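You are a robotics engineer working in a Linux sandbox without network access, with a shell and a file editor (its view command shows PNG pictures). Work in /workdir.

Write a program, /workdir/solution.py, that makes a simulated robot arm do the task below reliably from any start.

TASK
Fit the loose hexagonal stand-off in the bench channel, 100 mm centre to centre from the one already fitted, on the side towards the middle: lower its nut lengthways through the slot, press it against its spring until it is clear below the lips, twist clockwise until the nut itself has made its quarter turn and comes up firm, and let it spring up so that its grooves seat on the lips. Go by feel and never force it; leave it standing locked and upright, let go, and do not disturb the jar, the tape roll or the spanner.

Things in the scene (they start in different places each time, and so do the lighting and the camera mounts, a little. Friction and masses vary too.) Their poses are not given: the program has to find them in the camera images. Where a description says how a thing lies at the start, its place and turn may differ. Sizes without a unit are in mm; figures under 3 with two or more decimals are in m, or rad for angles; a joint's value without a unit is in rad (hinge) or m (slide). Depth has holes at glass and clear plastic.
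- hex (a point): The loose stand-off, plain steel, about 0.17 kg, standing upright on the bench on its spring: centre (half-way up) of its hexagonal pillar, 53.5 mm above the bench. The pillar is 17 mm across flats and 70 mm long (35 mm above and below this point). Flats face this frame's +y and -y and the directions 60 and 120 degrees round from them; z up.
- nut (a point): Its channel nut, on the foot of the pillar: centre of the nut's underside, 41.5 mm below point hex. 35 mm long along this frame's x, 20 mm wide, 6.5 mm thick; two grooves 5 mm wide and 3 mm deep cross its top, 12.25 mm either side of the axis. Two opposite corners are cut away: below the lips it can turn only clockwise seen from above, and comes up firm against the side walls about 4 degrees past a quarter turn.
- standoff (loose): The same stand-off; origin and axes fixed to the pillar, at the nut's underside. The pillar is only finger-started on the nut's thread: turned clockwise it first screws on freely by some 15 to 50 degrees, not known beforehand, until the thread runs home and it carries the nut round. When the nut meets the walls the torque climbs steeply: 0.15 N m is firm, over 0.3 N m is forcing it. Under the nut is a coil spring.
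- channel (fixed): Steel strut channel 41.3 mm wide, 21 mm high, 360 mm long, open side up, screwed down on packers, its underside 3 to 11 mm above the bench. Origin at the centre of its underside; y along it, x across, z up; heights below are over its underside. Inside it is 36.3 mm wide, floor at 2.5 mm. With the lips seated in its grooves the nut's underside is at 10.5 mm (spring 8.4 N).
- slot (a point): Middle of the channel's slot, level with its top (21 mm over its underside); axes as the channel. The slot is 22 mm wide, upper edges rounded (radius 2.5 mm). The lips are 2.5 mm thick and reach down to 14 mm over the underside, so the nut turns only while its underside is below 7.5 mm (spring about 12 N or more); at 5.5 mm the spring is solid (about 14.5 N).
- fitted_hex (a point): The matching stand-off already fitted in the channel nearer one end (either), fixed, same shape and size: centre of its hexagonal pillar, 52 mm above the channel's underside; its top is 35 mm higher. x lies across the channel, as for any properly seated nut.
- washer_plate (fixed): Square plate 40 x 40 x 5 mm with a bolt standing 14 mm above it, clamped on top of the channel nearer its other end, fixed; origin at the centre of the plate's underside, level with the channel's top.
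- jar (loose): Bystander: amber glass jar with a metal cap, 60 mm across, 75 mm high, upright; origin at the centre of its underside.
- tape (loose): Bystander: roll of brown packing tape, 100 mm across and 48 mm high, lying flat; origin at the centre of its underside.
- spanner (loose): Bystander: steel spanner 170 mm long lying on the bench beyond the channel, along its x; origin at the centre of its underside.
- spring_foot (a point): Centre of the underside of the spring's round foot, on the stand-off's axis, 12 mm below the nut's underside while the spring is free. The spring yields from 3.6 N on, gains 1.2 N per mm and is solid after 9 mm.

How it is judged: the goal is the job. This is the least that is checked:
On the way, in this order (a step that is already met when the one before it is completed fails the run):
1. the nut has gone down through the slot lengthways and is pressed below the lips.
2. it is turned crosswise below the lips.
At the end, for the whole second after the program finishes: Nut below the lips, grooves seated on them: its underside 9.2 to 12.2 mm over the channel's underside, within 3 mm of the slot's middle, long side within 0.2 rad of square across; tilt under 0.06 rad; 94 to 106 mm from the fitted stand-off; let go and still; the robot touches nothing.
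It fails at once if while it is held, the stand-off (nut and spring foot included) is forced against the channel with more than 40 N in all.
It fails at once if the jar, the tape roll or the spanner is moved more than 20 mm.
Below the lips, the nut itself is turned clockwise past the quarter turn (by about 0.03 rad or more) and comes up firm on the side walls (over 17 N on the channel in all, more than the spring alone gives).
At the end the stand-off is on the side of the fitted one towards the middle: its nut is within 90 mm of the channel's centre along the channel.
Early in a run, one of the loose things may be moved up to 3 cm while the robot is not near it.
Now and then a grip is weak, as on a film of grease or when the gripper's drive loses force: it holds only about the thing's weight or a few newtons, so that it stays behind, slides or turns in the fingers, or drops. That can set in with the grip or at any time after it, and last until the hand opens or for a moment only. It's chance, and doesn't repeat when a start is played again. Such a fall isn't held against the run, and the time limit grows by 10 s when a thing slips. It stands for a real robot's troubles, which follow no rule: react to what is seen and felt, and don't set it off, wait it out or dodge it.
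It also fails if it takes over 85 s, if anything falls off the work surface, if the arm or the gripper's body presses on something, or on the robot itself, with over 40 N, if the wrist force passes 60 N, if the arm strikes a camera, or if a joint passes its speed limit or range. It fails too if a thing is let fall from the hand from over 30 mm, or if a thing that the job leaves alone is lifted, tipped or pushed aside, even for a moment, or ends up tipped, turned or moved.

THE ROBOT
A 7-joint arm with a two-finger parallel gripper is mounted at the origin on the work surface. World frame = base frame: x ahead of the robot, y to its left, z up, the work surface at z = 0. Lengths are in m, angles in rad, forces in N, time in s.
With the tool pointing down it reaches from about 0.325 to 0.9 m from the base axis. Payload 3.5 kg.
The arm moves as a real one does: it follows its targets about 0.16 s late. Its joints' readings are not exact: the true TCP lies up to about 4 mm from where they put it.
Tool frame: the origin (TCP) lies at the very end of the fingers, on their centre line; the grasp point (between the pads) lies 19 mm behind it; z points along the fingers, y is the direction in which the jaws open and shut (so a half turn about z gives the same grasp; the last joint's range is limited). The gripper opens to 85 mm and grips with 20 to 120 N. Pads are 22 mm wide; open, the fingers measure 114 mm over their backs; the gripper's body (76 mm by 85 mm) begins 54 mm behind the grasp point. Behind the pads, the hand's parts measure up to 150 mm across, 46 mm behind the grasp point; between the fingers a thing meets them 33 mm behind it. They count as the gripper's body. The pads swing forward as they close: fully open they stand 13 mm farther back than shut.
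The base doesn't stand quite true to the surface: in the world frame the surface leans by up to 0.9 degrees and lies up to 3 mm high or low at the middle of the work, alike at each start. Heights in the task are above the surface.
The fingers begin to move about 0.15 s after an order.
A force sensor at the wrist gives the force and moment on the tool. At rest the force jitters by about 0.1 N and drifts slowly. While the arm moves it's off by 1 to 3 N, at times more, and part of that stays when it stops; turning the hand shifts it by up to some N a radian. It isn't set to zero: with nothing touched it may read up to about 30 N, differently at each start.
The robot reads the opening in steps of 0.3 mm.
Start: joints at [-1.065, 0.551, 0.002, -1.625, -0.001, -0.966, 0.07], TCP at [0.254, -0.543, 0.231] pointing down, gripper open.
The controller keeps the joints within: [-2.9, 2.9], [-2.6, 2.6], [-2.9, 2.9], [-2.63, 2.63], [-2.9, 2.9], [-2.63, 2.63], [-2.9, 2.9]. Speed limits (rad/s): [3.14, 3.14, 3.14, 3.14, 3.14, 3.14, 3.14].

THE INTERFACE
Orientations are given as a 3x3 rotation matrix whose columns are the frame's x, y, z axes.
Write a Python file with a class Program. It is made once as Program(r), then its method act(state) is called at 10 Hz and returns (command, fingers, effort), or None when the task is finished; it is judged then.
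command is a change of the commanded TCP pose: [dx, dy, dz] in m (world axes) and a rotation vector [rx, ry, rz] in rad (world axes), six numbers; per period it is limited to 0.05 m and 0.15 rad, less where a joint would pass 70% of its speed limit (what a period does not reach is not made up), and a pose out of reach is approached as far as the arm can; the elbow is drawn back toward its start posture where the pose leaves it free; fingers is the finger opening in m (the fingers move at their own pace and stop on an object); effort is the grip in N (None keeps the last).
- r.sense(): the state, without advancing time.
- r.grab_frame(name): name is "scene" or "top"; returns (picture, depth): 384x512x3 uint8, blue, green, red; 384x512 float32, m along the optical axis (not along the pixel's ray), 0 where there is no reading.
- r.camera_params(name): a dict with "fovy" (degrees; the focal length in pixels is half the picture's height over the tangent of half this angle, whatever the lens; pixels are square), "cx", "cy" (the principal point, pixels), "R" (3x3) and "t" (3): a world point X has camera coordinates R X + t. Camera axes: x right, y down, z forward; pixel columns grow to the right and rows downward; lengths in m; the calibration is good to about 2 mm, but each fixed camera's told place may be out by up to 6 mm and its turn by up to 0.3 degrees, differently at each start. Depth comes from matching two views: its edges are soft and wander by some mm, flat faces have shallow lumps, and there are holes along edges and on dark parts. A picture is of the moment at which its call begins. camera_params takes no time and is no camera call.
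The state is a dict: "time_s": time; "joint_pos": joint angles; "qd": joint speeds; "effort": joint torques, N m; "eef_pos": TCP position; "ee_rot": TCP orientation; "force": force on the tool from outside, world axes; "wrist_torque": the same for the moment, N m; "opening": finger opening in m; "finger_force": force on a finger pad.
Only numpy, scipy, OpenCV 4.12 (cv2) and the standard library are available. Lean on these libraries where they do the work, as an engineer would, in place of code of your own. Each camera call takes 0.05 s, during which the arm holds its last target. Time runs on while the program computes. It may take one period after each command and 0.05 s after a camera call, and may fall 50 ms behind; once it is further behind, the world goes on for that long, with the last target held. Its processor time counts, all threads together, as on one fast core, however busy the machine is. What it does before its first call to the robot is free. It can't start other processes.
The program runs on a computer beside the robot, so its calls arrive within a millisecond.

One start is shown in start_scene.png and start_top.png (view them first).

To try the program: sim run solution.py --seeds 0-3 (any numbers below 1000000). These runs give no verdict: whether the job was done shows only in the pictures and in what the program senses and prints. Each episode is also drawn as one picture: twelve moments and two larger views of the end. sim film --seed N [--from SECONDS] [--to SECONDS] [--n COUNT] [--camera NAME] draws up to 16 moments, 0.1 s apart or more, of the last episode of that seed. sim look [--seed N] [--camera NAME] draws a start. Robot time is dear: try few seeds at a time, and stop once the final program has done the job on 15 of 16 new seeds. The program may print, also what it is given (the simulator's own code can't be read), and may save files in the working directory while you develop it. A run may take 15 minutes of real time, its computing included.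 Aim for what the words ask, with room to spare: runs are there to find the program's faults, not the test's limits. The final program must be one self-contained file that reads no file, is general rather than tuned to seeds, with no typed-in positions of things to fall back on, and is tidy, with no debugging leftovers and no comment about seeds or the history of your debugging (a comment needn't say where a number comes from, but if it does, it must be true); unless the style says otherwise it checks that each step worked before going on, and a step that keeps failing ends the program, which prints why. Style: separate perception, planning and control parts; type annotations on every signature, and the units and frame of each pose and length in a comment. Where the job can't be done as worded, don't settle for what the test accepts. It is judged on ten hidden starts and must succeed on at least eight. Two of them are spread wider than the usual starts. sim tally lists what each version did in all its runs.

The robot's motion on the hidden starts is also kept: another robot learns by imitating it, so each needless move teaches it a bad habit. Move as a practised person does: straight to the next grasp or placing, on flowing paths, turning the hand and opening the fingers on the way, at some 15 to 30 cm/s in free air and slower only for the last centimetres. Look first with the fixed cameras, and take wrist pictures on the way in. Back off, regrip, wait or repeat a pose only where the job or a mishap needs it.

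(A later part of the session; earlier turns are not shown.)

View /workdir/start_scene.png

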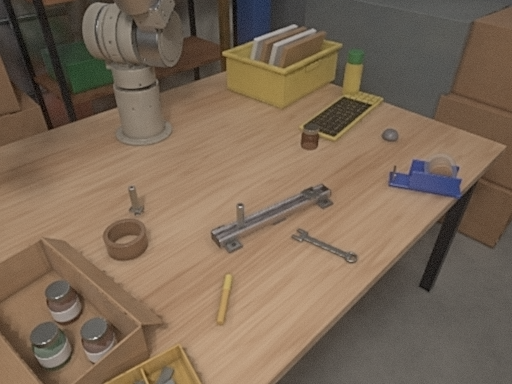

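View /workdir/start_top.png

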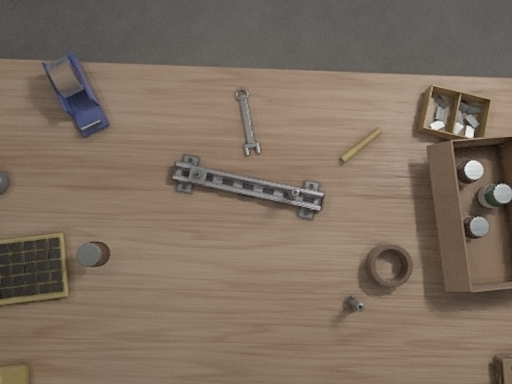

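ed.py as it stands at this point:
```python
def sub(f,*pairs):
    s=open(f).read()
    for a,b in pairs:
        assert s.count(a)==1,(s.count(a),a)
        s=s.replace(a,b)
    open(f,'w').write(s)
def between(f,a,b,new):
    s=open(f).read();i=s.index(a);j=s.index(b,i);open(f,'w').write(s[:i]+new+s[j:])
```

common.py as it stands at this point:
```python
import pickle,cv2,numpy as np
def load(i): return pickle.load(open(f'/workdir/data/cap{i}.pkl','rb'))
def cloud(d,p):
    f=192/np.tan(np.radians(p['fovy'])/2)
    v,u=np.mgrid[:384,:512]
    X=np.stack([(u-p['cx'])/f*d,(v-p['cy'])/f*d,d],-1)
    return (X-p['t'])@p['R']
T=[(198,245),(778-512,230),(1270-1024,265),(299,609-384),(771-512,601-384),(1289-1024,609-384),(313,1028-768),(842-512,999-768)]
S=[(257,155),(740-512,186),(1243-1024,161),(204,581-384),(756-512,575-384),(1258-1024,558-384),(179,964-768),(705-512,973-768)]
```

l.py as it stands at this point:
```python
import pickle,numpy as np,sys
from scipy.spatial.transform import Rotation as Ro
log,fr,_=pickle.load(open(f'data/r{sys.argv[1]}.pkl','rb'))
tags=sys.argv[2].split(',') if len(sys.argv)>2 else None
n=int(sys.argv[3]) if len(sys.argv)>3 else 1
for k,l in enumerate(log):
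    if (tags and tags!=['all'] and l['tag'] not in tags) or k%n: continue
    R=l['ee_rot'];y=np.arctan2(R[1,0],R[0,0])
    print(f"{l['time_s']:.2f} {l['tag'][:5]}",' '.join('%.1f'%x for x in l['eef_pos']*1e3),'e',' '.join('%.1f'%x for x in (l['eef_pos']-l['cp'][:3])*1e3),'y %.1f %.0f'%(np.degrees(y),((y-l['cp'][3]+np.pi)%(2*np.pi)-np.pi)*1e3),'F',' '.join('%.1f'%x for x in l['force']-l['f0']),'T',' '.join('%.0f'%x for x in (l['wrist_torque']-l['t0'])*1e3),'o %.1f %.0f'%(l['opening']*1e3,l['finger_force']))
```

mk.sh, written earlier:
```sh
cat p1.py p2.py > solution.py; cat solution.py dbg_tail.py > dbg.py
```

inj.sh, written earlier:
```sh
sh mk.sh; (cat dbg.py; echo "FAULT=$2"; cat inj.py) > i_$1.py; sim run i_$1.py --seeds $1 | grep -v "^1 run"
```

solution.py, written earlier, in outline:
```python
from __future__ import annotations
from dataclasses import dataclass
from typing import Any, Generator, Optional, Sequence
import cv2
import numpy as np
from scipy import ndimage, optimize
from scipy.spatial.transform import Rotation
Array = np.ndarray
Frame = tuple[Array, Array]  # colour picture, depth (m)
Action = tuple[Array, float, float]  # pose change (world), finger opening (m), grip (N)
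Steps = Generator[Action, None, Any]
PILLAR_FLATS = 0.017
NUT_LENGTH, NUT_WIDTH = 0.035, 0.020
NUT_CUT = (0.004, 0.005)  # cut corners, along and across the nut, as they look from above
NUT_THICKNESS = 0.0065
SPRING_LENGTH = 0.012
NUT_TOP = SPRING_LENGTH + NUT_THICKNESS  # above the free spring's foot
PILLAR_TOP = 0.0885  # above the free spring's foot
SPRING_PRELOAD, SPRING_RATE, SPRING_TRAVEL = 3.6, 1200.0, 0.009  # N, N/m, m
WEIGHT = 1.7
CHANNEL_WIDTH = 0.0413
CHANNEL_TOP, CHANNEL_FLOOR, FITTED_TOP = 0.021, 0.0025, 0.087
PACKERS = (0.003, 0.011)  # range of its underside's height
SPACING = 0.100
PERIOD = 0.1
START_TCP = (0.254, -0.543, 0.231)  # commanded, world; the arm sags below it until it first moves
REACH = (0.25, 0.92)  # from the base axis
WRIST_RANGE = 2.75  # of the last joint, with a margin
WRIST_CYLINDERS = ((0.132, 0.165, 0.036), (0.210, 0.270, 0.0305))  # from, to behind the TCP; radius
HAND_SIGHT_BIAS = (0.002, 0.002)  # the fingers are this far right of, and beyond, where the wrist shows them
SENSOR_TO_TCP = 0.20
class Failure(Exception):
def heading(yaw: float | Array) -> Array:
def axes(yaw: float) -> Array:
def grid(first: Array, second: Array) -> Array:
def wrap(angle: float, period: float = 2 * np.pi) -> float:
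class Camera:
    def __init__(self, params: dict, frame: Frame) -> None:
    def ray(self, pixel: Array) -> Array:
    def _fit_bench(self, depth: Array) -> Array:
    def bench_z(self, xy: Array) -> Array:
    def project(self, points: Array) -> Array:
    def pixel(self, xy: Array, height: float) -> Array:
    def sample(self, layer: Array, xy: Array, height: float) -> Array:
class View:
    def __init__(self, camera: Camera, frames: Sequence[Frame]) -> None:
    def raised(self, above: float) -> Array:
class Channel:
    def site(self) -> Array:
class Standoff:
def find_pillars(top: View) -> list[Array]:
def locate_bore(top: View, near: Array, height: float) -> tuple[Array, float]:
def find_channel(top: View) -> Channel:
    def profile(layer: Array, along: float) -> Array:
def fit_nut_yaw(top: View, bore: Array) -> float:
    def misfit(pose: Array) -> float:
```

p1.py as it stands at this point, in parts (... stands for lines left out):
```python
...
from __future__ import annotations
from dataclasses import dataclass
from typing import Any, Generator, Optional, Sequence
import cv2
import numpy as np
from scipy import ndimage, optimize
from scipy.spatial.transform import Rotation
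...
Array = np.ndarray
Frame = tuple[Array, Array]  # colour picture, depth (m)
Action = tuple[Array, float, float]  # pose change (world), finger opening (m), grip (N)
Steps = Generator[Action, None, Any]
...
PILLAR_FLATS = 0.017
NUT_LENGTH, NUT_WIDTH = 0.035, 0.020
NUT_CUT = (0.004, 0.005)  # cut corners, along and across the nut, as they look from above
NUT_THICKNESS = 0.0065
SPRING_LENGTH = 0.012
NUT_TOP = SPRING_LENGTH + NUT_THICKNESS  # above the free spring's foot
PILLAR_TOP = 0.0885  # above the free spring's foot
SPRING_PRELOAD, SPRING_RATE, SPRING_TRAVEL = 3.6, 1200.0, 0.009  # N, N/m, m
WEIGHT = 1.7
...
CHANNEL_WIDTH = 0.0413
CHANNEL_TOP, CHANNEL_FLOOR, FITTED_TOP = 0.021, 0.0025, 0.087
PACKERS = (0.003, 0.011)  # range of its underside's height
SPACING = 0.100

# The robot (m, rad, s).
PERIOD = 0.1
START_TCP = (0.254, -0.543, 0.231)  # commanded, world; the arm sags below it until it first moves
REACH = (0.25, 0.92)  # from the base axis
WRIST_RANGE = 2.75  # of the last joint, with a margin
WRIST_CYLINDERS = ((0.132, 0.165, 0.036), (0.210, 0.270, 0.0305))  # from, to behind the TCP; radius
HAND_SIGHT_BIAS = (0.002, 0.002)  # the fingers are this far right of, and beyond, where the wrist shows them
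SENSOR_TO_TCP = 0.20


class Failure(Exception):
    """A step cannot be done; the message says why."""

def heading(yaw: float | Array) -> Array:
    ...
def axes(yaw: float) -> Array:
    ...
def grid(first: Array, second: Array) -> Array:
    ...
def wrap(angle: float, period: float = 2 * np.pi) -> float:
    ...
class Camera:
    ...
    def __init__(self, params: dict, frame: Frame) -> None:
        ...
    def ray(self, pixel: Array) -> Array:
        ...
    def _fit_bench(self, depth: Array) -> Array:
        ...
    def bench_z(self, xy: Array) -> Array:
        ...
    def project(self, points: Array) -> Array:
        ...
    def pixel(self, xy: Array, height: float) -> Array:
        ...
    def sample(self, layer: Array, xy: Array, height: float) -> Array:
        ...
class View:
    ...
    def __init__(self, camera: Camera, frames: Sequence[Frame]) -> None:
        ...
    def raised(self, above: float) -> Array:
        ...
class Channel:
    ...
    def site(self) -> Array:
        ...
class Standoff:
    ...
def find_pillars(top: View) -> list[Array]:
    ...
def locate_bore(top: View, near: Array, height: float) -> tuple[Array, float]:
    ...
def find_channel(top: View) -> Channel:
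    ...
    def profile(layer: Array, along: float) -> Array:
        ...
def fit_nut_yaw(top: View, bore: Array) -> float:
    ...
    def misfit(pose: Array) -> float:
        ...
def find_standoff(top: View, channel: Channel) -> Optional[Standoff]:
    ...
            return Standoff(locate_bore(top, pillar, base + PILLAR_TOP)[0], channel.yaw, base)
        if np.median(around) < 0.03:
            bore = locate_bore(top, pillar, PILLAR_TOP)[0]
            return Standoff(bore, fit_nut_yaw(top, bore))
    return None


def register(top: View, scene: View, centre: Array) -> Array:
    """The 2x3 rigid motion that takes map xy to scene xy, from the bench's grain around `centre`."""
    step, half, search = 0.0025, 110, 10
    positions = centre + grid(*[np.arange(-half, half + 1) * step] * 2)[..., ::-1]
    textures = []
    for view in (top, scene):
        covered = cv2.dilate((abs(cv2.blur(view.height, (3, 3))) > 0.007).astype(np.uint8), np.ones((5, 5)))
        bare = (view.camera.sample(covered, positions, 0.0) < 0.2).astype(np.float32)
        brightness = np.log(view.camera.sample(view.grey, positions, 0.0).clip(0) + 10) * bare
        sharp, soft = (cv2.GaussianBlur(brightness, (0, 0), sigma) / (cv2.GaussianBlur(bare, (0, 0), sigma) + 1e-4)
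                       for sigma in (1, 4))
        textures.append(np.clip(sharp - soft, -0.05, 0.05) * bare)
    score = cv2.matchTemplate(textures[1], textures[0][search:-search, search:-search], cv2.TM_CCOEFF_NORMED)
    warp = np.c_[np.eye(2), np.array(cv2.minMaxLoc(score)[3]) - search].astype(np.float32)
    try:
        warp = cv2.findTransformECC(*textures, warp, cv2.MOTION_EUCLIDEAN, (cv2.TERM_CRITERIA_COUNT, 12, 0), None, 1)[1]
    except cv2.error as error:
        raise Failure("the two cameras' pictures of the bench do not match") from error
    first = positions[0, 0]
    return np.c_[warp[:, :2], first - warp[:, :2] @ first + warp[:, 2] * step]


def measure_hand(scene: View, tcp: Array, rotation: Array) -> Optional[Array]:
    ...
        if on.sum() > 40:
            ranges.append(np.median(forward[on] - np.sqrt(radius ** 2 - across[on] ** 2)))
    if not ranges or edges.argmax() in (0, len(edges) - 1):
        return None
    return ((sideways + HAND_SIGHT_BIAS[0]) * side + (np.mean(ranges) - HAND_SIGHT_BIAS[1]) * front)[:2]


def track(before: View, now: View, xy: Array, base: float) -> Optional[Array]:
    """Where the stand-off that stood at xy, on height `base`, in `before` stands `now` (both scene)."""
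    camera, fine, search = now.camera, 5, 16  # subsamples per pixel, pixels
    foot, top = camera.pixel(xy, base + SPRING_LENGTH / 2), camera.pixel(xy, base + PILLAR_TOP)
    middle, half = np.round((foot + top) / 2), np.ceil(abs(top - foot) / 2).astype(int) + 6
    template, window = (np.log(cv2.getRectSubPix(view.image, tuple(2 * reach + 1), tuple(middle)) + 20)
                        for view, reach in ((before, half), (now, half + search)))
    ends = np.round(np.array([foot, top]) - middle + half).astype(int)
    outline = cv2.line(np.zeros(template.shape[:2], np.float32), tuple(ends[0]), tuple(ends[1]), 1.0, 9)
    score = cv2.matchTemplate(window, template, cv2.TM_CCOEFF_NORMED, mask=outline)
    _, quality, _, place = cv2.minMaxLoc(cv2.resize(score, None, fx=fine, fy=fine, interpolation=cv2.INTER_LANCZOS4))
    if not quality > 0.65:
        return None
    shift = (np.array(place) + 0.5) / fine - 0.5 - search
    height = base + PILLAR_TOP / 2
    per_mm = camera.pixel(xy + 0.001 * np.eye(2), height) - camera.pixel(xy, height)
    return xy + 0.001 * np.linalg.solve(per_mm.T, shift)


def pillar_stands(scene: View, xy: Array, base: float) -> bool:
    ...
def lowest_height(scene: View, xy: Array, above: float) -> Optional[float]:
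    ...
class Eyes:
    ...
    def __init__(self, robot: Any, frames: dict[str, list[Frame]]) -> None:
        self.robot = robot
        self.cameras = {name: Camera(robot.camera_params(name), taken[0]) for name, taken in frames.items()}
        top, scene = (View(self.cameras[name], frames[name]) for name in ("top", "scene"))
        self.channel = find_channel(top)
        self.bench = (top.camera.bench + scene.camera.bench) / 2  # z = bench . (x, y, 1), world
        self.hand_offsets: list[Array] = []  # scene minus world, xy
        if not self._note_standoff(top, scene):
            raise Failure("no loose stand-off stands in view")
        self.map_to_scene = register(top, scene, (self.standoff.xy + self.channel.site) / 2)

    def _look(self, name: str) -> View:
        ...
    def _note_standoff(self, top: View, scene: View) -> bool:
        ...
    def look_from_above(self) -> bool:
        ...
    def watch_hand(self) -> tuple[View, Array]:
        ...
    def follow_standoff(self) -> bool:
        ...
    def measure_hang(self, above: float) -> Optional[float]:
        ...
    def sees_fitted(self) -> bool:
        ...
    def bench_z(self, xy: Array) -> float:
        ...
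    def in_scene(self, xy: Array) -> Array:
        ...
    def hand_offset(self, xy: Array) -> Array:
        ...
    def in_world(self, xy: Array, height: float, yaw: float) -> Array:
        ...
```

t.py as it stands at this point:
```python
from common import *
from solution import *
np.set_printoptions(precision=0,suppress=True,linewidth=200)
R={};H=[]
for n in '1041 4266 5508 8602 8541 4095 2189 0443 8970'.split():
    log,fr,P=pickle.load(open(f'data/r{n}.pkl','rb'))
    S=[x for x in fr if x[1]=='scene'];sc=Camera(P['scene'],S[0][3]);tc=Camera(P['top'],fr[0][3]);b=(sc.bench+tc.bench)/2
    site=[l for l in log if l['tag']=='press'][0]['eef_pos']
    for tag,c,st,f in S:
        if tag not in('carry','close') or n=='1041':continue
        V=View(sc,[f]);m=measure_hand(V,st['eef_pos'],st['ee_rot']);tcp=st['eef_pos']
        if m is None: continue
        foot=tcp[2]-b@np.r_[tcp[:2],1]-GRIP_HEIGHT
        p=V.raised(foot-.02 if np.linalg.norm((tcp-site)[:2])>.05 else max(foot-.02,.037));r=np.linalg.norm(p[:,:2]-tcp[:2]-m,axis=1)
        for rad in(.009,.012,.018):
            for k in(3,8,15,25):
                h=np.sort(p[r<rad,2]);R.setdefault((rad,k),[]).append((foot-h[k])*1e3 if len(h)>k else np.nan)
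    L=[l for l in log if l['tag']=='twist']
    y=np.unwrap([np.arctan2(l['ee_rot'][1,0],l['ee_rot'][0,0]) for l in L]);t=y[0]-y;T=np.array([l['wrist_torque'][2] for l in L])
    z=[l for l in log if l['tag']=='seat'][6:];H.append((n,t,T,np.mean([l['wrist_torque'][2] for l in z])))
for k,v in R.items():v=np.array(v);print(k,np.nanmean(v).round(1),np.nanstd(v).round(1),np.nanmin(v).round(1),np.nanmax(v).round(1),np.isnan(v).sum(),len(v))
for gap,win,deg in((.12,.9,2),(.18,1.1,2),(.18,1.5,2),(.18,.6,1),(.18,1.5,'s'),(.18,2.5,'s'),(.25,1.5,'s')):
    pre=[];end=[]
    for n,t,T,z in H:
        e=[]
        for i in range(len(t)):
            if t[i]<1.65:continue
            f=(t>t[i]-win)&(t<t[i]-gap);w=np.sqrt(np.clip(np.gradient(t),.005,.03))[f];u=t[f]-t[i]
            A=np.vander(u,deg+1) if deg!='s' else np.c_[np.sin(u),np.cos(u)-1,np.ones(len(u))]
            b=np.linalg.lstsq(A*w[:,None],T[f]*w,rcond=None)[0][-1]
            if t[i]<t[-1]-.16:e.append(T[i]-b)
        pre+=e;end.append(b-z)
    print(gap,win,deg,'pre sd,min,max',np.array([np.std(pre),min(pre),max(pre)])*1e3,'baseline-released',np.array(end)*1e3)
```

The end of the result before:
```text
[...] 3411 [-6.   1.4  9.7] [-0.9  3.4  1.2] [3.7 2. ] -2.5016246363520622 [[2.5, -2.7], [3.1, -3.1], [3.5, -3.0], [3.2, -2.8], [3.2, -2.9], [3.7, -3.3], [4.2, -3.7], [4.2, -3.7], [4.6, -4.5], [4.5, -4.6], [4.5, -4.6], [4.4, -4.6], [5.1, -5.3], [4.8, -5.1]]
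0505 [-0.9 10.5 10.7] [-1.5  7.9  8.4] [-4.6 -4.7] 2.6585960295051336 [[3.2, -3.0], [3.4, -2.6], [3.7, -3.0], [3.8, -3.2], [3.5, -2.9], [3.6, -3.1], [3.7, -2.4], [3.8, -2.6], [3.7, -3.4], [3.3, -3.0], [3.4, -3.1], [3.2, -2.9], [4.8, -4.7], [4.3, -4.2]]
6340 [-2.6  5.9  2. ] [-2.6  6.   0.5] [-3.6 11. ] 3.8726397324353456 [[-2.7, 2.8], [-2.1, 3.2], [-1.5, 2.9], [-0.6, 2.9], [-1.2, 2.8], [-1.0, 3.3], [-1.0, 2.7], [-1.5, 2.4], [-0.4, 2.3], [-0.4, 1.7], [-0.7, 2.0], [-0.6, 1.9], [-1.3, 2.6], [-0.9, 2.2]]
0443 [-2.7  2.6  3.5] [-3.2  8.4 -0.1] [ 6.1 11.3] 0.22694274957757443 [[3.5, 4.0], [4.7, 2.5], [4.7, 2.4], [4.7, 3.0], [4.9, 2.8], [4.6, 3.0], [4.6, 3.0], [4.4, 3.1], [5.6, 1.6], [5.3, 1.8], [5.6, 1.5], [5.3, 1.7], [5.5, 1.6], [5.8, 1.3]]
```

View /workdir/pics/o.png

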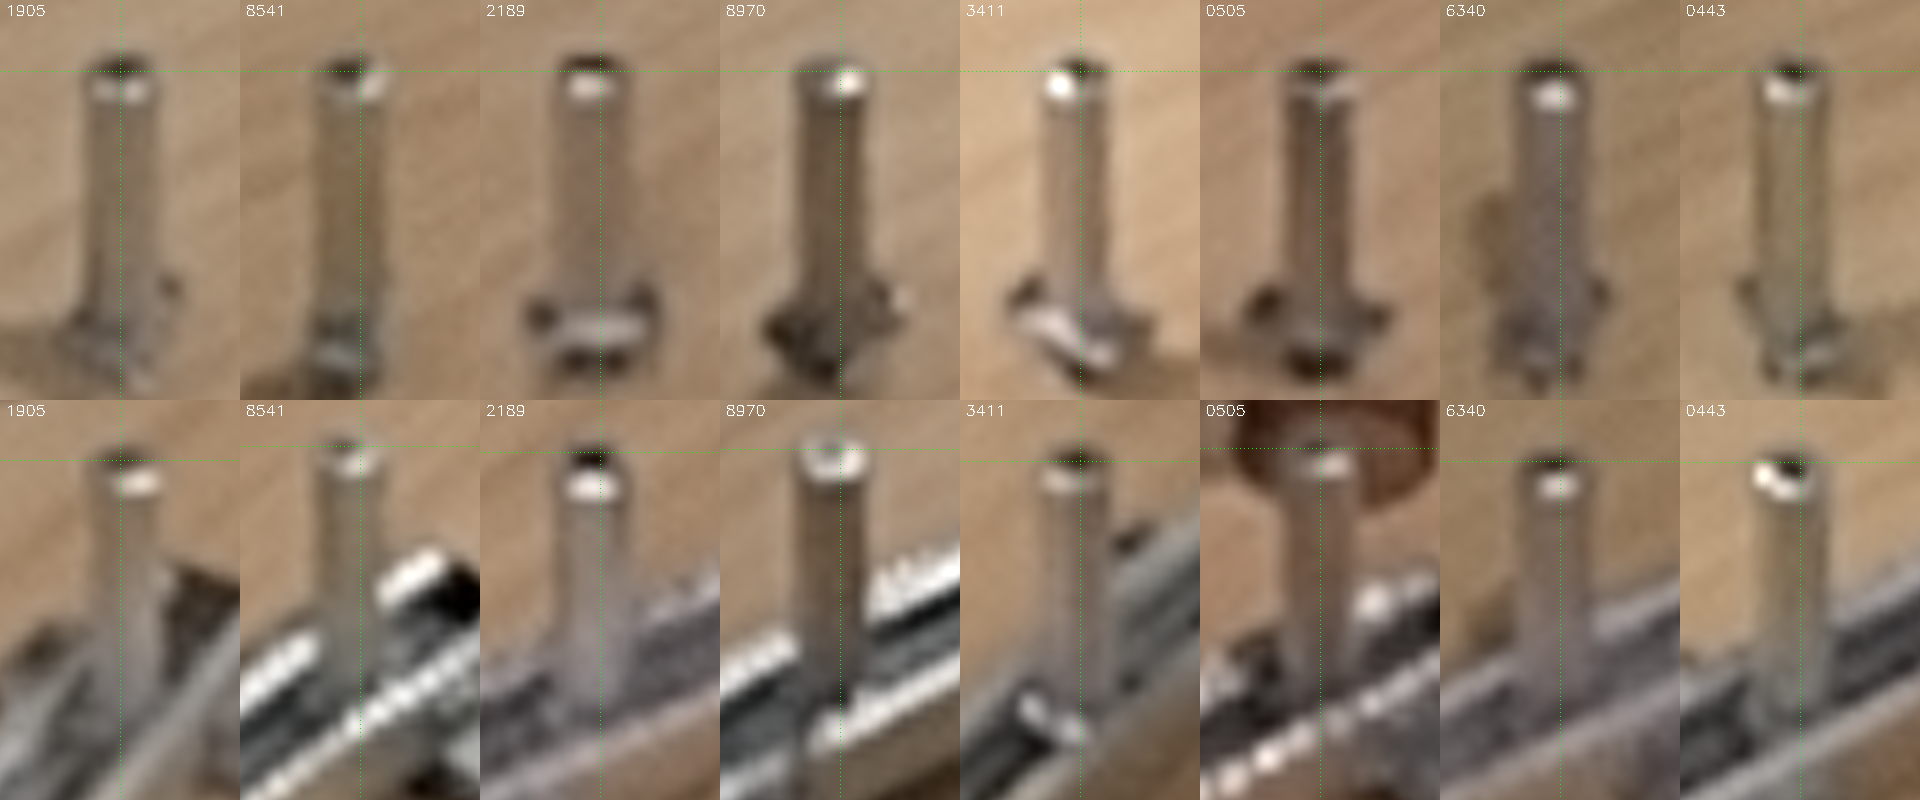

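```bash
cd /workdir; python3 - <<'E'
from ed import *
between('p1.py','def register(','def track(','''def find_outline(scene: View, origin: Array, axis: Array, cylinders: Sequence[tuple[float, float, float]],
                 search: float) -> Optional[tuple[float, Array]]:
    """How far sideways (m, at most `search`) coaxial cylinders appear from where they are expected.

    Each cylinder is (from, to, radius), along the unit `axis` from `origin` (scene). Also returns
    the sideways unit vector, which for an axis pointing up is to the right in the picture.
    """
    camera, step = scene.camera, 0.0004
    side = np.cross(origin - camera.origin, axis)
    side /= np.linalg.norm(side)
    reach = round(search / step)
    edges = np.zeros(2 * reach + 1)
    for start, end, radius in cylinders:
        rim = round(radius / step)
        strip = grid(np.arange(start, end, 0.003), np.arange(-rim - reach, rim + reach + 1) * step)
        pixels = camera.project(origin + strip @ np.array([axis, side])).astype(np.float32)
        if not 0 < pixels[..., 0].min() < pixels[..., 0].max() < scene.image.shape[1]:
            return None
        colours = np.log(cv2.remap(scene.image, pixels, None, cv2.INTER_CUBIC).clip(0) + 30).mean(axis=0)
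        slope = np.linalg.norm(ndimage.gaussian_filter1d(colours, 4, axis=0, order=1), axis=1)
        edges += np.sqrt(slope[:len(edges)] * slope[-len(edges):])
    return ((edges.argmax() - reach) * step, side) if 0 < edges.argmax() < 2 * reach else None


def register(top: View, scene: View, centre: Array, pillars: Sequence[tuple[Array, float]]) -> Array:
    """The 2x3 rigid motion that takes map xy to scene xy, from the bench's grain around `centre` (map).

    The match is loose along the grain; there the `pillars` (xy in the map, height of the top) settle it.
    """
    step, half, search = 0.0025, 110, 10
    positions = centre + grid(*[np.arange(-half, half + 1) * step] * 2)[..., ::-1]
    textures = []
    for view in (top, scene):
        covered = cv2.dilate((abs(cv2.blur(view.height, (3, 3))) > 0.007).astype(np.uint8), np.ones((5, 5)))
        bare = (view.camera.sample(covered, positions, 0.0) < 0.2).astype(np.float32)
        brightness = np.log(view.camera.sample(view.grey, positions, 0.0).clip(0) + 10) * bare
        sharp, soft = (cv2.GaussianBlur(brightness, (0, 0), sigma) / (cv2.GaussianBlur(bare, (0, 0), sigma) + 1e-4)
                       for sigma in (1, 4))
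        textures.append(np.clip(sharp - soft, -0.05, 0.05) * bare)
    score = cv2.matchTemplate(textures[1], textures[0][search:-search, search:-search], cv2.TM_CCOEFF_NORMED)
    warp = np.c_[np.eye(2), np.array(cv2.minMaxLoc(score)[3]) - search].astype(np.float32)
    try:
        warp = cv2.findTransformECC(*textures, warp, cv2.MOTION_EUCLIDEAN, (cv2.TERM_CRITERIA_COUNT, 12, 0), None, 1)[1]
    except cv2.error as error:
        raise Failure("the two cameras' pictures of the bench do not match") from error
    turn, first = warp[:, :2], positions[0, 0]
    shift = first - turn @ first + warp[:, 2] * step

    looseness = np.linalg.inv(np.cov([gradient.ravel() for gradient in np.gradient(textures[0])[::-1]]))
    corrections = []
    for xy, height in pillars:
        xy = turn @ xy + shift
        tip = np.append(xy, scene.camera.bench_z(xy) + height)
        found = find_outline(scene, tip, np.array([0.0, 0.0, 1.0]), [(-0.045, -0.01, 0.009)], 0.005)
        if found is not None:
            sideways, side = found[0], found[1][:2]
            corrections.append(looseness @ side * sideways / (side @ looseness @ side))
    DBG.append(np.array(corrections)*1e3)
    return np.c_[turn, shift + (np.mean(corrections, axis=0) if corrections else 0)]

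DBG=[]
def measure_hand(scene: View, tcp: Array, rotation: Array) -> Optional[Array]:
    """Scene minus world position (xy) of the hand, whose reported pose is given in the world.

    The wrist's round parts give it: sideways by their outline, in range by their depth.
    """
    axis = -rotation[:, 2]
    found = find_outline(scene, tcp, axis, WRIST_CYLINDERS, 0.022)
    if found is None:
        return None
    sideways, side = found
    front = np.cross(side, axis)  # level, towards the camera
    behind, across, forward = ((scene.points[scene.height > 0.1] - tcp) @ np.array([axis, side, front]).T).T
    across = across - sideways
    ranges = []
    for start, end, radius in WRIST_CYLINDERS:
        on = (behind > start) & (behind < end) & (abs(across) < 0.6 * radius) & (abs(forward - radius) < 0.03)
        if on.sum() > 40:
            ranges.append(np.median(forward[on] - np.sqrt(radius ** 2 - across[on] ** 2)))
    if not ranges:
        return None
    return ((sideways + HAND_SIGHT_BIAS[0]) * side + (np.mean(ranges) - HAND_SIGHT_BIAS[1]) * front)[:2]


''')
sub('p1.py',("        self.map_to_scene = register(top, scene, (self.standoff.xy + self.channel.site) / 2)\n","""        pillars = [(self.standoff.xy, PILLAR_TOP), (self.channel.fitted, self.channel.underside + FITTED_TOP)]
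        self.map_to_scene = register(top, scene, (self.standoff.xy + self.channel.site) / 2, pillars)
"""))
E
sh mk.sh; cat > t.py <<'E'
from common import *
import solution,glob,sys
from solution import *
np.set_printoptions(precision=1,suppress=True,linewidth=200)
A=[];Y=[]
for n in sys.argv[1:]:
    log,fr,P=pickle.load(open(f'data/r{n}.pkl','rb'))
    Tf=[x[3] for x in fr if x[1]=='top'];S=[x for x in fr if x[1]=='scene']
    class Rb: camera_params=lambda s,c:P[c]
    e=Eyes(Rb(),{'top':Tf[:2],'scene':[S[0][3],S[1][3]]});ch=e.channel;sc=e.cameras['scene']
    Pm=locate_bore(View(e.cameras['top'],Tf[-2:]),ch.site,ch.underside+FITTED_TOP)[0]
    tp=[l for l in log if l['tag']=='press'][0]['time_s']
    ms=[measure_hand(View(sc,[x[3]]),x[2]['eef_pos'],x[2]['ee_rot']) for x in S[2:] if x[2]['time_s']<tp];ms=[m for m in ms if m is not None]
    off=np.median(ms[-5:],0);W=e.in_scene(Pm)-off
    v=W-sc.origin[:2];v/=np.linalg.norm(v);B=np.array([[v[1],-v[0]],v]);out=[]
    for t in('press','seat'):
        l=[l for l in log if l['tag']==t][-1 if t=='press' else -4];j=l['ee_rot'][:2,1];r=(W-l['eef_pos'][:2])@j*1e3;A.append(B@j);Y.append(r);out.append(r)
    print(n,np.array(out),solution.DBG[-1].round(1).tolist() if hasattr(solution,'DBG') else '')
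A=np.array(A);Y=np.array(Y);c=np.linalg.lstsq(A,Y,rcond=None)[0];print('pillar - tcp (right, beyond)',c,'rms before',np.sqrt((Y**2).mean()),'after',np.std(Y-A@c),(Y-A@c))
E
python3 t.py 1905 8541 2189 8970 3411 0505 6340 0443 8602 4095
```

```text
1905 [2.4 1.3] [[0.1, 0.5], [1.1, 3.5]]
8541 [-0.9  1.2] [[-0.3, -2.7], [-1.0, -2.8]]
2189 [-1.1  2.4] [[-0.5, -2.4], [-0.4, -2.4]]
8970 [-0.1 -0.1] [[-0.5, -2.8], [-0.6, -2.8]]
3411 [2.3 0.1] [[-0.2, -1.4], [-0.7, -2.9]]
0505 [-0.3  2.1] [[-0.3, -0.9], [-0.3, -0.9]]
6340 [0.4 1.5] [[-0.4, -2.2], [-0.3, -0.9]]
0443 [-0.9  1.7] [[-0.5, -2.6], [-0.4, -1.8]]
8602 [-0.4  2.6] [[-0.4, -2.2], [-0.5, -2.2]]
4095 [0.3 1.4] [[-0.2, -1.0], [-0.2, -1.5]]
pillar - tcp (right, beyond) [-1.6  0.1] rms before 1.4311427180841774 after 0.9790029654488658 [ 2.6 -0.1  0.3 -0.4 -1.7  1.5 -0.6 -0.8  1.3 -1.  -0.9  1.  -0.3  0.9  0.2  0.1  0.5  1.   0.2  0.1]
```

```bash
cd /workdir; python3 - <<'E'
from ed import *
sub('p1.py',("HAND_SIGHT_BIAS = (0.002, 0.002)  # the fingers are this far right of, and beyond, where the wrist shows them","WRIST_RANGE_BIAS = 0.002  # the scene camera's depth shows the wrist this much too near"),
("((sideways + HAND_SIGHT_BIAS[0]) * side + (np.mean(ranges) - HAND_SIGHT_BIAS[1]) * front)","(sideways * side + (np.mean(ranges) - WRIST_RANGE_BIAS) * front)"),
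("    DBG.append(np.array(corrections)*1e3)\n",""),("\nDBG=[]\n","\n\n"))
s=open('p1.py').read().replace('WRIST_RANGE_BIAS','WRIST_DEPTH_BIAS');open('p1.py','w').write(s)
E
sh inj.sh 24 "('carry',2,'loose',.019)"; sh inj.sh 25 "('carry',7,'loose',.019)"; sh inj.sh 26 "('carry',5,'loose',.019)"
```

```text
seed 24: ran (45.69 s, 0.14 s of it while the program computed)
  peaks (forces smoothed over 0.04 s; joint_speed as a share of its limit): {'wrist_N': 12.95, 'joint_speed': 0.39}
  printed:
    INJECT ('carry', 2, 'loose', 0.019) 6.0417
    Starting over: the grip gave way on lifting.
    Starting over: the grip gave way on lifting.
    Met a lip, +21 mm across from the axis.
    Met a lip, +9 mm across from the axis.
    Met a lip, -9 mm across from the axis.
    Met a lip, -6 mm across from the axis.
    Met a lip, +10 mm across from the axis.
    Came up against 0.16 N m after 129 degrees.
    The nut rose 4.8 mm.
    The stand-off is fitted.
    t end 42.5
    RESULT spacing/across [100.    0.4] q 0.89 pillar-tcp(pad,jaw),jawdir: pressed [-2.3 -2. ] [ 0.55 -0.84] seated [-0.9  0.8] [-1.    0.04]
    log 1178 q7 -0.45..1.71 ff 0 hangs [34, 1, 0, -3, -4, 9, 4] pressed [(21.5, 8.3), (21.1, 7.0), (21.5, 8.0), (21.2, 9.4), (21.1, 9.7), (7.1, 13.6)]
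seed 24 drawn, picture: /workdir/pics/film_29_24.png
seed 25: ran (43.92 s, 0.27 s of it while the program computed)
  peaks (forces smoothed over 0.04 s; joint_speed as a share of its limit): {'wrist_N': 13.12, 'joint_speed': 0.22}
  printed:
    INJECT ('carry', 7, 'loose', 0.019) 5.75
    Starting over: the grip gave way on lifting.
    Met a lip, -15 mm across from the axis.
    Met a lip, -0 mm across from the axis.
    Met a lip, -12 mm across from the axis.
    Met a lip, -1 mm across from the axis.
    Met a lip, +2 mm across from the axis.
    Met a lip, +4 mm across from the axis.
    Met a lip, -4 mm across from the axis.
    Came up against 0.18 N m after 138 degrees.
    The nut rose 4.8 mm.
    The stand-off is fitted.
    t end 40.6
    RESULT spacing/across [97.2 -0.2] q 0.87 pillar-tcp(pad,jaw),jawdir: pressed [-0.6 -4.4] [ 0.54 -0.84] seated [-3.3 -0.4] [-0.98  0.21]
    log 9697 q7 -0.48..1.84 ff 17 hangs [2, 4, 2, 3, 9, 7] pressed [(20.7, 11.2), (20.2, 11.1), (20.7, 7.3), (21.0, 9.7), (20.4, 11.0), (21.0, 11.7), (20.6, 10.6), (6.7, 13.6)]
seed 25 drawn, picture: /workdir/pics/film_30_25.png
seed 26: stopped at 7.22 s: the force at the wrist passed 60 N (7.22 s, 0.17 s of it while the program computed)
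  peaks (forces smoothed over 0.04 s; joint_speed as a share of its limit): {'wrist_N': 61.98, 'joint_speed': 0.21}
  printed:
    INJECT ('carry', 5, 'loose', 0.019) 6.375
seed 26 drawn, picture: /workdir/pics/film_31_26.png
```

```bash
cd /workdir; sim film --seed 26 --from 6.2 --to 7.3 --n 12 --camera scene; python3 l.py 1178 carry,set_down,close,open,find_again | awk '{print $1,$2,$3,$4,$5,$16,$(NF-1),$NF}' | head -90 | tr '\n' ';'; echo; python3 l.py 9697 enter | cut -d' ' -f1-5,10-;  python3 l.py 9697 carry,set_down,close | awk '{print $1,$2,$3,$4,$5,$16,$(NF-1),$NF}' | head -60 | tr '\n' ';'
```

```text
picture: /workdir/pics/part_0_26.png
5.44 close 399.7 205.4 60.5 3.0 50.1 0;5.54 close 399.7 205.4 56.5 3.3 50.1 0;5.64 close 399.5 205.2 55.3 3.5 44.1 0;5.74 close 399.8 205.4 55.3 3.9 29.4 0;5.84 carry 400.3 205.7 55.3 0.0 16.7 78;5.94 carry 400.3 205.7 55.3 -0.1 16.7 78;6.04 carry 399.6 205.4 56.5 -4.7 16.7 78;6.14 carry 399.4 205.1 62.4 -4.6 16.7 78;6.24 carry 400.0 205.4 72.1 -1.9 19.0 0;6.34 carry 400.8 205.6 83.0 -2.5 19.0 0;6.44 carry 403.3 203.6 92.0 -1.8 19.0 0;6.54 set_d 410.8 195.1 97.5 -1.4 19.0 0;6.69 set_d 425.4 177.7 99.6 -2.3 19.0 0;6.79 set_d 426.7 176.2 99.8 -2.4 19.0 0;6.89 set_d 423.0 180.5 99.2 -2.6 19.0 0;6.99 set_d 417.9 187.4 98.5 -2.1 19.0 0;7.09 set_d 411.2 194.8 97.9 -1.9 19.0 0;7.19 set_d 405.3 201.3 97.3 0.0 19.0 0;7.29 set_d 401.9 205.0 96.9 -0.3 19.0 0;7.39 set_d 400.7 205.8 95.9 0.0 19.0 0;7.49 set_d 400.5 205.6 94.7 -0.2 19.0 0;7.59 set_d 400.4 205.4 93.4 0.2 19.0 0;7.69 set_d 400.3 205.4 92.2 -0.1 19.0 0;7.79 set_d 400.3 205.4 91.0 -0.0 19.0 0;7.89 set_d 400.2 205.5 89.8 0.2 19.0 0;7.99 set_d 400.2 205.5 88.6 0.2 19.0 0;8.09 set_d 400.2 205.6 87.4 0.0 19.0 0;8.19 set_d 400.1 205.6 86.2 0.2 19.0 0;8.29 set_d 400.1 205.6 85.0 0.1 19.0 0;8.39 set_d 400.1 205.6 83.8 0.2 19.0 0;8.49 set_d 400.1 205.6 82.6 0.1 19.0 0;8.59 set_d 400.1 205.6 81.4 0.1 19.0 0;8.69 set_d 400.2 205.6 80.2 0.1 19.0 0;8.79 set_d 400.1 205.6 79.0 0.1 19.0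 0;8.89 set_d 400.2 205.6 77.8 0.1 19.0 0;8.99 set_d 400.2 205.6 76.6 0.3 19.0 0;9.09 set_d 400.2 205.6 75.4 0.4 19.0 0;9.19 set_d 400.1 205.6 74.2 0.4 19.0 0;9.29 set_d 400.2 205.6 73.0 0.1 19.0 0;9.39 set_d 400.2 205.6 71.8 0.3 19.0 0;9.49 set_d 400.2 205.6 70.6 0.6 19.0 0;9.59 set_d 400.2 205.6 69.4 0.2 19.0 0;9.69 set_d 400.1 205.6 68.2 0.3 19.0 0;9.79 set_d 400.2 205.6 67.0 0.2 19.0 0;9.89 set_d 400.2 205.6 65.8 -0.0 19.0 0;9.99 set_d 400.2 205.6 64.6 0.1 19.0 0;10.09 set_d 400.1 205.6 63.4 0.3 19.0 0;10.19 set_d 400.2 205.6 62.2 0.3 19.0 0;10.29 open 400.0 205.5 61.1 0.0 19.0 0;10.39 open 400.1 205.5 61.4 -0.0 19.0 0;10.49 open 399.7 205.2 61.8 0.3 25.1 0;10.59 find_ 399.8 205.4 62.1 0.2 39.7 0;10.69 find_ 400.0 205.5 62.3 0.1 49.8 0;10.79 find_ 400.0 205.5 62.4 0.0 50.1 0;10.89 find_ 400.1 205.6 62.5 0.1 50.1 0;10.99 find_ 400.2 205.6 62.6 0.1 50.1 0;11.09 find_ 399.9 205.5 62.8 -0.2 50.1 0;11.19 find_ 399.2 205.1 66.2 -0.6 50.1 0;11.29 find_ 399.1 205.2 76.5 -1.0 50.1 0;11.39 find_ 399.9 205.6 92.6 -0.7 50.1 0;11.49 find_ 400.4 206.0 110.3 0.6 50.1 0;11.59 find_ 400.9 206.3 126.0 0.9 50.1 0;11.69 find_ 401.0 206.4 135.5 0.9 50.1 0;13.34 close 399.2 204.8 60.6 -0.6 50.1 0;13.44 close 399.3 204.8 56.6 -0.2 50.1 0;13.54 close 399.6 205.0 55.5 -0.5 44.1 0;13.64 close 399.9 205.2 55.4 -0.3 29.4 0;13.74 carry 399.9 205.2 55.3 0.0 16.1 78;13.84 carry 399.9 205.2 55.3 0.2 16.1 78;13.94 carry 398.8 204.9 56.3 -3.9 15.8 81;14.04 carry 398.1 204.5 62.1 -4.0 15.8 81;14.14 carry 399.1 204.9 72.0 -3.7 15.8 81;14.24 carry 399.9 205.2 82.8 -4.0 16.1 64;14.34 carry 402.6 203.0 91.8 -3.3 16.1 64;14.44 set_d 410.2 194.4 97.3 -3.1 16.1 64;14.59 set_d 425.1 176.9 99.4 -3.9 16.1 64;14.69 set_d 426.2 175.3 98.3 -3.1 16.1 64;14.79 set_d 423.9 180.6 93.3 -3.7 16.1 64;14.89 set_d 417.0 187.0 85.3 -3.9 16.1 64;14.99 set_d 410.0 194.2 77.0 -4.1 16.1 64;15.09 set_d 403.9 200.6 69.7 0.0 16.1 64;15.19 set_d 400.5 204.1 65.4 0.1 16.1 64;15.29 set_d 399.9 205.0 63.6 0.7 16.1 64;15.39 set_d 400.1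 205.0 62.5 0.3 16.1 64;15.49 set_d 400.0 204.9 61.3 0.3 16.1 64;15.59 set_d 400.0 204.7 60.1 0.5 16.1 64;15.69 set_d 399.9 204.6 58.8 0.4 16.1 64;15.79 set_d 399.8 204.8 57.4 0.7 16.1 64;15.89 set_d 399.7 204.9 56.2 0.4 16.1 64;15.99 set_d 399.8 204.9 55.1 4.8 16.1 64;
16.30 enter 640.1 -4.4 63.2 y 24.6 -0 F -1.5 1.0 11.2 T 74 531 -10 o 15.8 79
16.40 enter 640.3 -4.5 63.0 y 24.7 -0 F -1.7 0.9 12.4 T 36 590 -10 o 15.8 79
16.50 enter 640.3 -4.6 63.1 y 24.6 -0 F -1.2 0.4 9.4 T -75 474 7 o 15.8 79
16.60 enter 640.2 -4.6 63.4 y 24.7 -0 F -0.4 -0.2 4.2 T -178 182 10 o 15.8 79
16.70 enter 640.1 -4.4 63.7 y 24.6 -1 F -0.1 -0.1 0.6 T -102 -4 6 o 15.8 78
16.80 enter 640.5 -3.8 64.2 y 24.6 -0 F -0.4 0.4 0.0 T 17 6 3 o 15.8 78
16.90 enter 641.4 -4.0 65.0 y 24.7 -0 F 0.1 0.0 -0.2 T 1 -9 9 o 15.8 78
17.70 enter 641.7 -4.3 62.6 y 24.7 -0 F -2.4 1.1 11.1 T 270 604 -0 o 15.8 79
17.80 enter 641.8 -4.4 62.4 y 24.7 -0 F -2.2 0.9 11.7 T 222 567 8 o 15.8 79
17.90 enter 641.8 -4.4 62.5 y 24.7 -0 F -2.2 0.6 9.2 T 133 486 10 o 15.8 79
18.00 enter 641.7 -4.4 62.7 y 24.6 16 F -1.2 0.5 5.0 T 49 243 23 o 15.8 79
18.10 enter 641.7 -4.4 63.2 y 23.8 36 F -0.3 -0.2 1.6 T -43 9 19 o 15.8 78
18.20 enter 641.6 -4.2 64.2 y 22.5 32 F 0.1 0.2 0.0 T -4 10 15 o 15.8 78
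18.30 enter 642.0 -4.0 65.1 y 21.4 13 F 0.2 -0.1 0.4 T 6 -1 9 o 15.8 78
18.90 enter 641.4 -4.3 63.1 y 20.6 -1 F -1.5 1.0 7.3 T 169 501 1 o 15.8 79
19.00 enter 641.5 -4.3 63.0 y 20.6 -1 F -2.2 1.2 10.2 T 210 642 5 o 15.8 79
19.10 enter 641.5 -4.3 63.0 y 20.6 -1 F -2.0 0.8 8.9 T 185 569 6 o 15.8 79
19.20 enter 641.4 -4.3 63.2 y 20.6 -1 F -1.2 0.4 5.1 T 84 399 -5 o 15.8 79
19.30 enter 641.5 -4.3 63.5 y 20.6 -1 F -0.7 -0.1 1.0 T -26 157 2 o 15.8 78
19.40 enter 642.7 -4.2 64.4 y 20.6 -1 F -0.0 0.2 -0.0 T -10 6 0 o 15.8 78
19.50 enter 643.3 -4.2 65.0 y 20.6 -1 F -0.1 0.2 0.1 T 2 -2 4 o 15.8 78
20.20 enter 643.8 -4.6 63.4 y 20.6 -1 F -1.9 -0.1 9.7 T 102 466 12 o 15.8 79
20.30 enter 643.9 -4.8 63.3 y 20.6 -1 F -2.3 -0.1 11.8 T 93 536 9 o 15.8 79
20.40 enter 643.9 -4.8 63.4 y 20.6 -1 F -1.8 -0.4 9.4 T 51 448 1 o 15.8 79
20.50 enter 643.9 -4.8 63.6 y 20.9 -33 F -0.6 -0.7 3.6 T -177 179 -1 o 15.8 78
20.60 enter 644.2 -4.2 64.0 y 22.3 -74 F 0.3 -0.2 0.1 T 14 -18 -5 o 15.8 78
20.70 enter 643.9 -3.9 64.7 y 24.9 -65 F 0.2 0.2 0.5 T 26 -5 -4 o 15.8 78
20.80 enter 643.8 -4.3 65.3 y 27.1 -28 F 0.4 -0.4 -0.1 T 9 -2 -14 o 15.8 78
21.60 enter 643.3 -4.5 62.9 y 28.7 -0 F -2.3 1.1 11.0 T 323 553 3 o 15.8 79
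21.70 enter 643.3 -4.5 62.7 y 28.7 -0 F -2.9 0.9 12.6 T 350 653 4 o 15.8 80
21.80 enter 643.3 -4.5 62.8 y 28.7 -0 F -2.7 0.7 10.5 T 282 619 3 o 15.8 79
21.90 enter 643.3 -4.5 63.0 y 28.3 48 F -1.5 0.7 5.6 T 238 328 20 o 15.8 79
22.00 enter 643.3 -4.4 63.7 y 26.1 110 F -0.2 0.4 0.0 T 5 26 10 o 15.8 78
22.10 enter 643.8 -4.5 64.7 y 22.3 98 F 0.4 0.4 -0.4 T 10 7 26 o 15.8 78
22.20 enter 643.7 -4.1 64.6 y 19.1 42 F 0.4 -0.2 -0.1 T 7 15 9 o 15.8 78
22.90 enter 643.9 -4.7 63.4 y 16.6 -1 F -2.1 0.4 11.7 T 206 462 14 o 15.8 79
23.00 enter 644.0 -4.9 63.3 y 16.6 -1 F -2.6 0.7 13.6 T 239 534 12 o 15.8 79
23.10 enter 644.0 -4.9 63.4 y 16.6 -1 F -1.9 0.1 9.5 T 102 448 5 o 15.8 79
23.20 enter 644.0 -4.9 63.6 y 16.6 -1 F -0.3 -0.6 3.4 T -75 77 5 o 15.8 78
23.30 enter 643.2 -4.5 63.8 y 16.6 -1 F 0.6 -0.2 0.1 T -11 -2 5 o 15.8 78
23.40 enter 642.2 -4.1 64.6 y 16.6 -1 F 0.0 -0.4 0.5 T -4 2 1 o 15.8 78
23.50 enter 641.7 -4.2 65.3 y 16.6 -1 F 0.2 -0.1 0.7 T -11 1 9 o 15.8 78
24.30 enter 641.7 -4.3 63.0 y 16.7 -0 F -2.0 0.7 10.6 T 292 524 9 o 15.8 79
24.40 enter 641.7 -4.3 62.8 y 16.7 -0 F -2.4 1.2 12.6 T 332 621 9 o 15.8 79
24.50 enter 641.7 -4.3 62.9 y 16.7 -0 F -2.2 0.7 9.5 T 240 589 1 o 15.8 79
24.60 enter 641.7 -4.2 63.1 y 17.1 -64 F -1.0 0.2 4.9 T 42 319 -17 o 15.8 79
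24.70 enter 641.7 -4.1 63.4 y 20.0 -148 F 0.1 -0.3 0.7 T -88 34 -16 o 15.8 78
24.80 enter 641.4 -4.1 63.7 y 25.1 -132 F 0.3 0.1 -0.0 T 4 8 -22 o 15.8 78
24.90 enter 641.7 -4.6 64.3 y 29.4 -57 F -0.2 -0.5 0.0 T -2 -3 -20 o 15.8 78
4.65 close 521.6 20.0 55.6 0.2 50.1 0;4.75 close 521.2 20.0 51.5 -0.0 50.1 0;4.85 close 521.2 19.9 50.4 0.3 44.1 0;4.95 close 522.0 20.0 50.5 0.5 29.4 0;5.05 carry 522.3 20.0 50.5 0.0 16.4 78;5.15 carry 522.3 20.0 50.5 -0.3 16.4 78;5.25 carry 521.5 20.1 51.5 -4.4 16.4 78;5.35 carry 521.1 20.0 57.2 -5.2 16.4 78;5.45 carry 521.9 19.9 67.0 -4.9 16.7 28;5.55 carry 522.7 19.9 77.9 -3.5 16.7 17;5.65 carry 527.1 19.2 87.2 -2.7 16.7 17;5.75 set_d 539.5 17.0 92.5 -4.1 16.7 17;5.90 set_d 563.5 11.4 94.3 -3.6 16.7 17;6.00 set_d 564.0 10.7 92.3 -2.1 18.7 0;6.10 set_d 559.7 11.8 88.2 -1.1 19.0 0;6.20 set_d 549.6 14.3 80.8 -2.5 19.0 0;6.30 set_d 538.8 17.0 72.8 -2.2 19.0 0;6.40 set_d 529.6 19.1 66.0 -0.0 19.0 0;6.50 set_d 524.4 20.1 62.0 0.6 19.0 0;6.60 set_d 523.2 20.2 60.2 0.1 19.0 0;6.70 set_d 522.9 20.0 58.8 0.6 19.0 0;6.80 set_d 522.6 19.9 57.5 0.6 19.0 0;6.90 set_d 522.3 19.8 56.2 0.6 19.0 0;7.00 set_d 522.0 19.9 54.8 0.9 19.0 0;7.10 set_d 521.7 19.9 53.5 0.6 19.0 0;7.20 set_d 521.5 19.9 52.3 0.9 19.0 0;7.30 set_d 521.8 20.0 51.2 1.0 19.0 0;7.40 set_d 521.9 20.0 50.0 0.6 19.0 0;7.50 set_d 522.0 20.0 48.8 0.7 19.0 0;7.60 set_d 522.0 20.0 47.6 0.4 19.0 0;7.70 set_d 522.0 20.0 46.4 0.4 19.0 0;7.80 set_d 522.1 20.0 45.2 0.7 19.0 0;7.90 set_d 522.1 20.0 44.0 0.8 19.0 0;8.00 set_d 522.1 20.0 42.8 0.9 19.0 0;8.10 set_d 522.1 20.0 41.6 1.0 19.0 0;8.20 set_d 522.1 20.0 40.4 0.7 19.0 0;8.30 set_d 522.1 20.0 39.2 0.7 19.0 0;8.40 set_d 522.1 20.0 38.0 0.5 19.0 0;8.50 set_d 522.1 20.0 36.8 0.5 19.0 0;8.60 set_d 522.1 20.0 35.6 0.5 19.0 0;8.70 set_d 522.1 20.0 34.4 0.7 19.0 0;8.80 set_d 522.1 20.0 33.2 0.6 19.0 0;8.90 set_d 522.1 20.0 32.0 0.6 19.0 0;9.00 set_d 522.1 20.0 30.8 0.5 19.0 0;9.10 set_d 522.1 20.0 29.6 0.5 19.0 0;9.20 set_d 522.1 20.0 28.4 0.7 19.0 0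;9.30 set_d 522.1 20.0 27.2 0.4 19.0 0;9.40 set_d 522.1 20.0 26.0 0.8 19.0 0;12.55 close 569.0 11.3 55.4 0.7 50.1 0;12.65 close 569.1 11.3 51.4 0.1 50.1 0;12.75 close 569.5 11.3 50.3 0.4 44.1 0;12.85 close 569.8 11.3 50.3 0.7 29.4 0;12.95 carry 569.8 11.3 50.3 0.0 15.8 78;13.05 carry 569.8 11.3 50.3 -0.3 15.8 78;13.15 carry 568.7 11.4 51.0 -5.1 15.8 78;13.25 carry 567.7 11.5 56.5 -4.6 15.8 78;13.35 carry 568.8 11.9 66.3 -3.9 15.8 78;13.45 carry 569.8 11.6 77.4 -3.5 15.8 78;13.55 carry 573.6 10.5 86.8 -3.1 15.8 78;13.65 carry 583.1 8.9 92.1 -3.3 15.8 78;
```

View /workdir/pics/part_0_26.png

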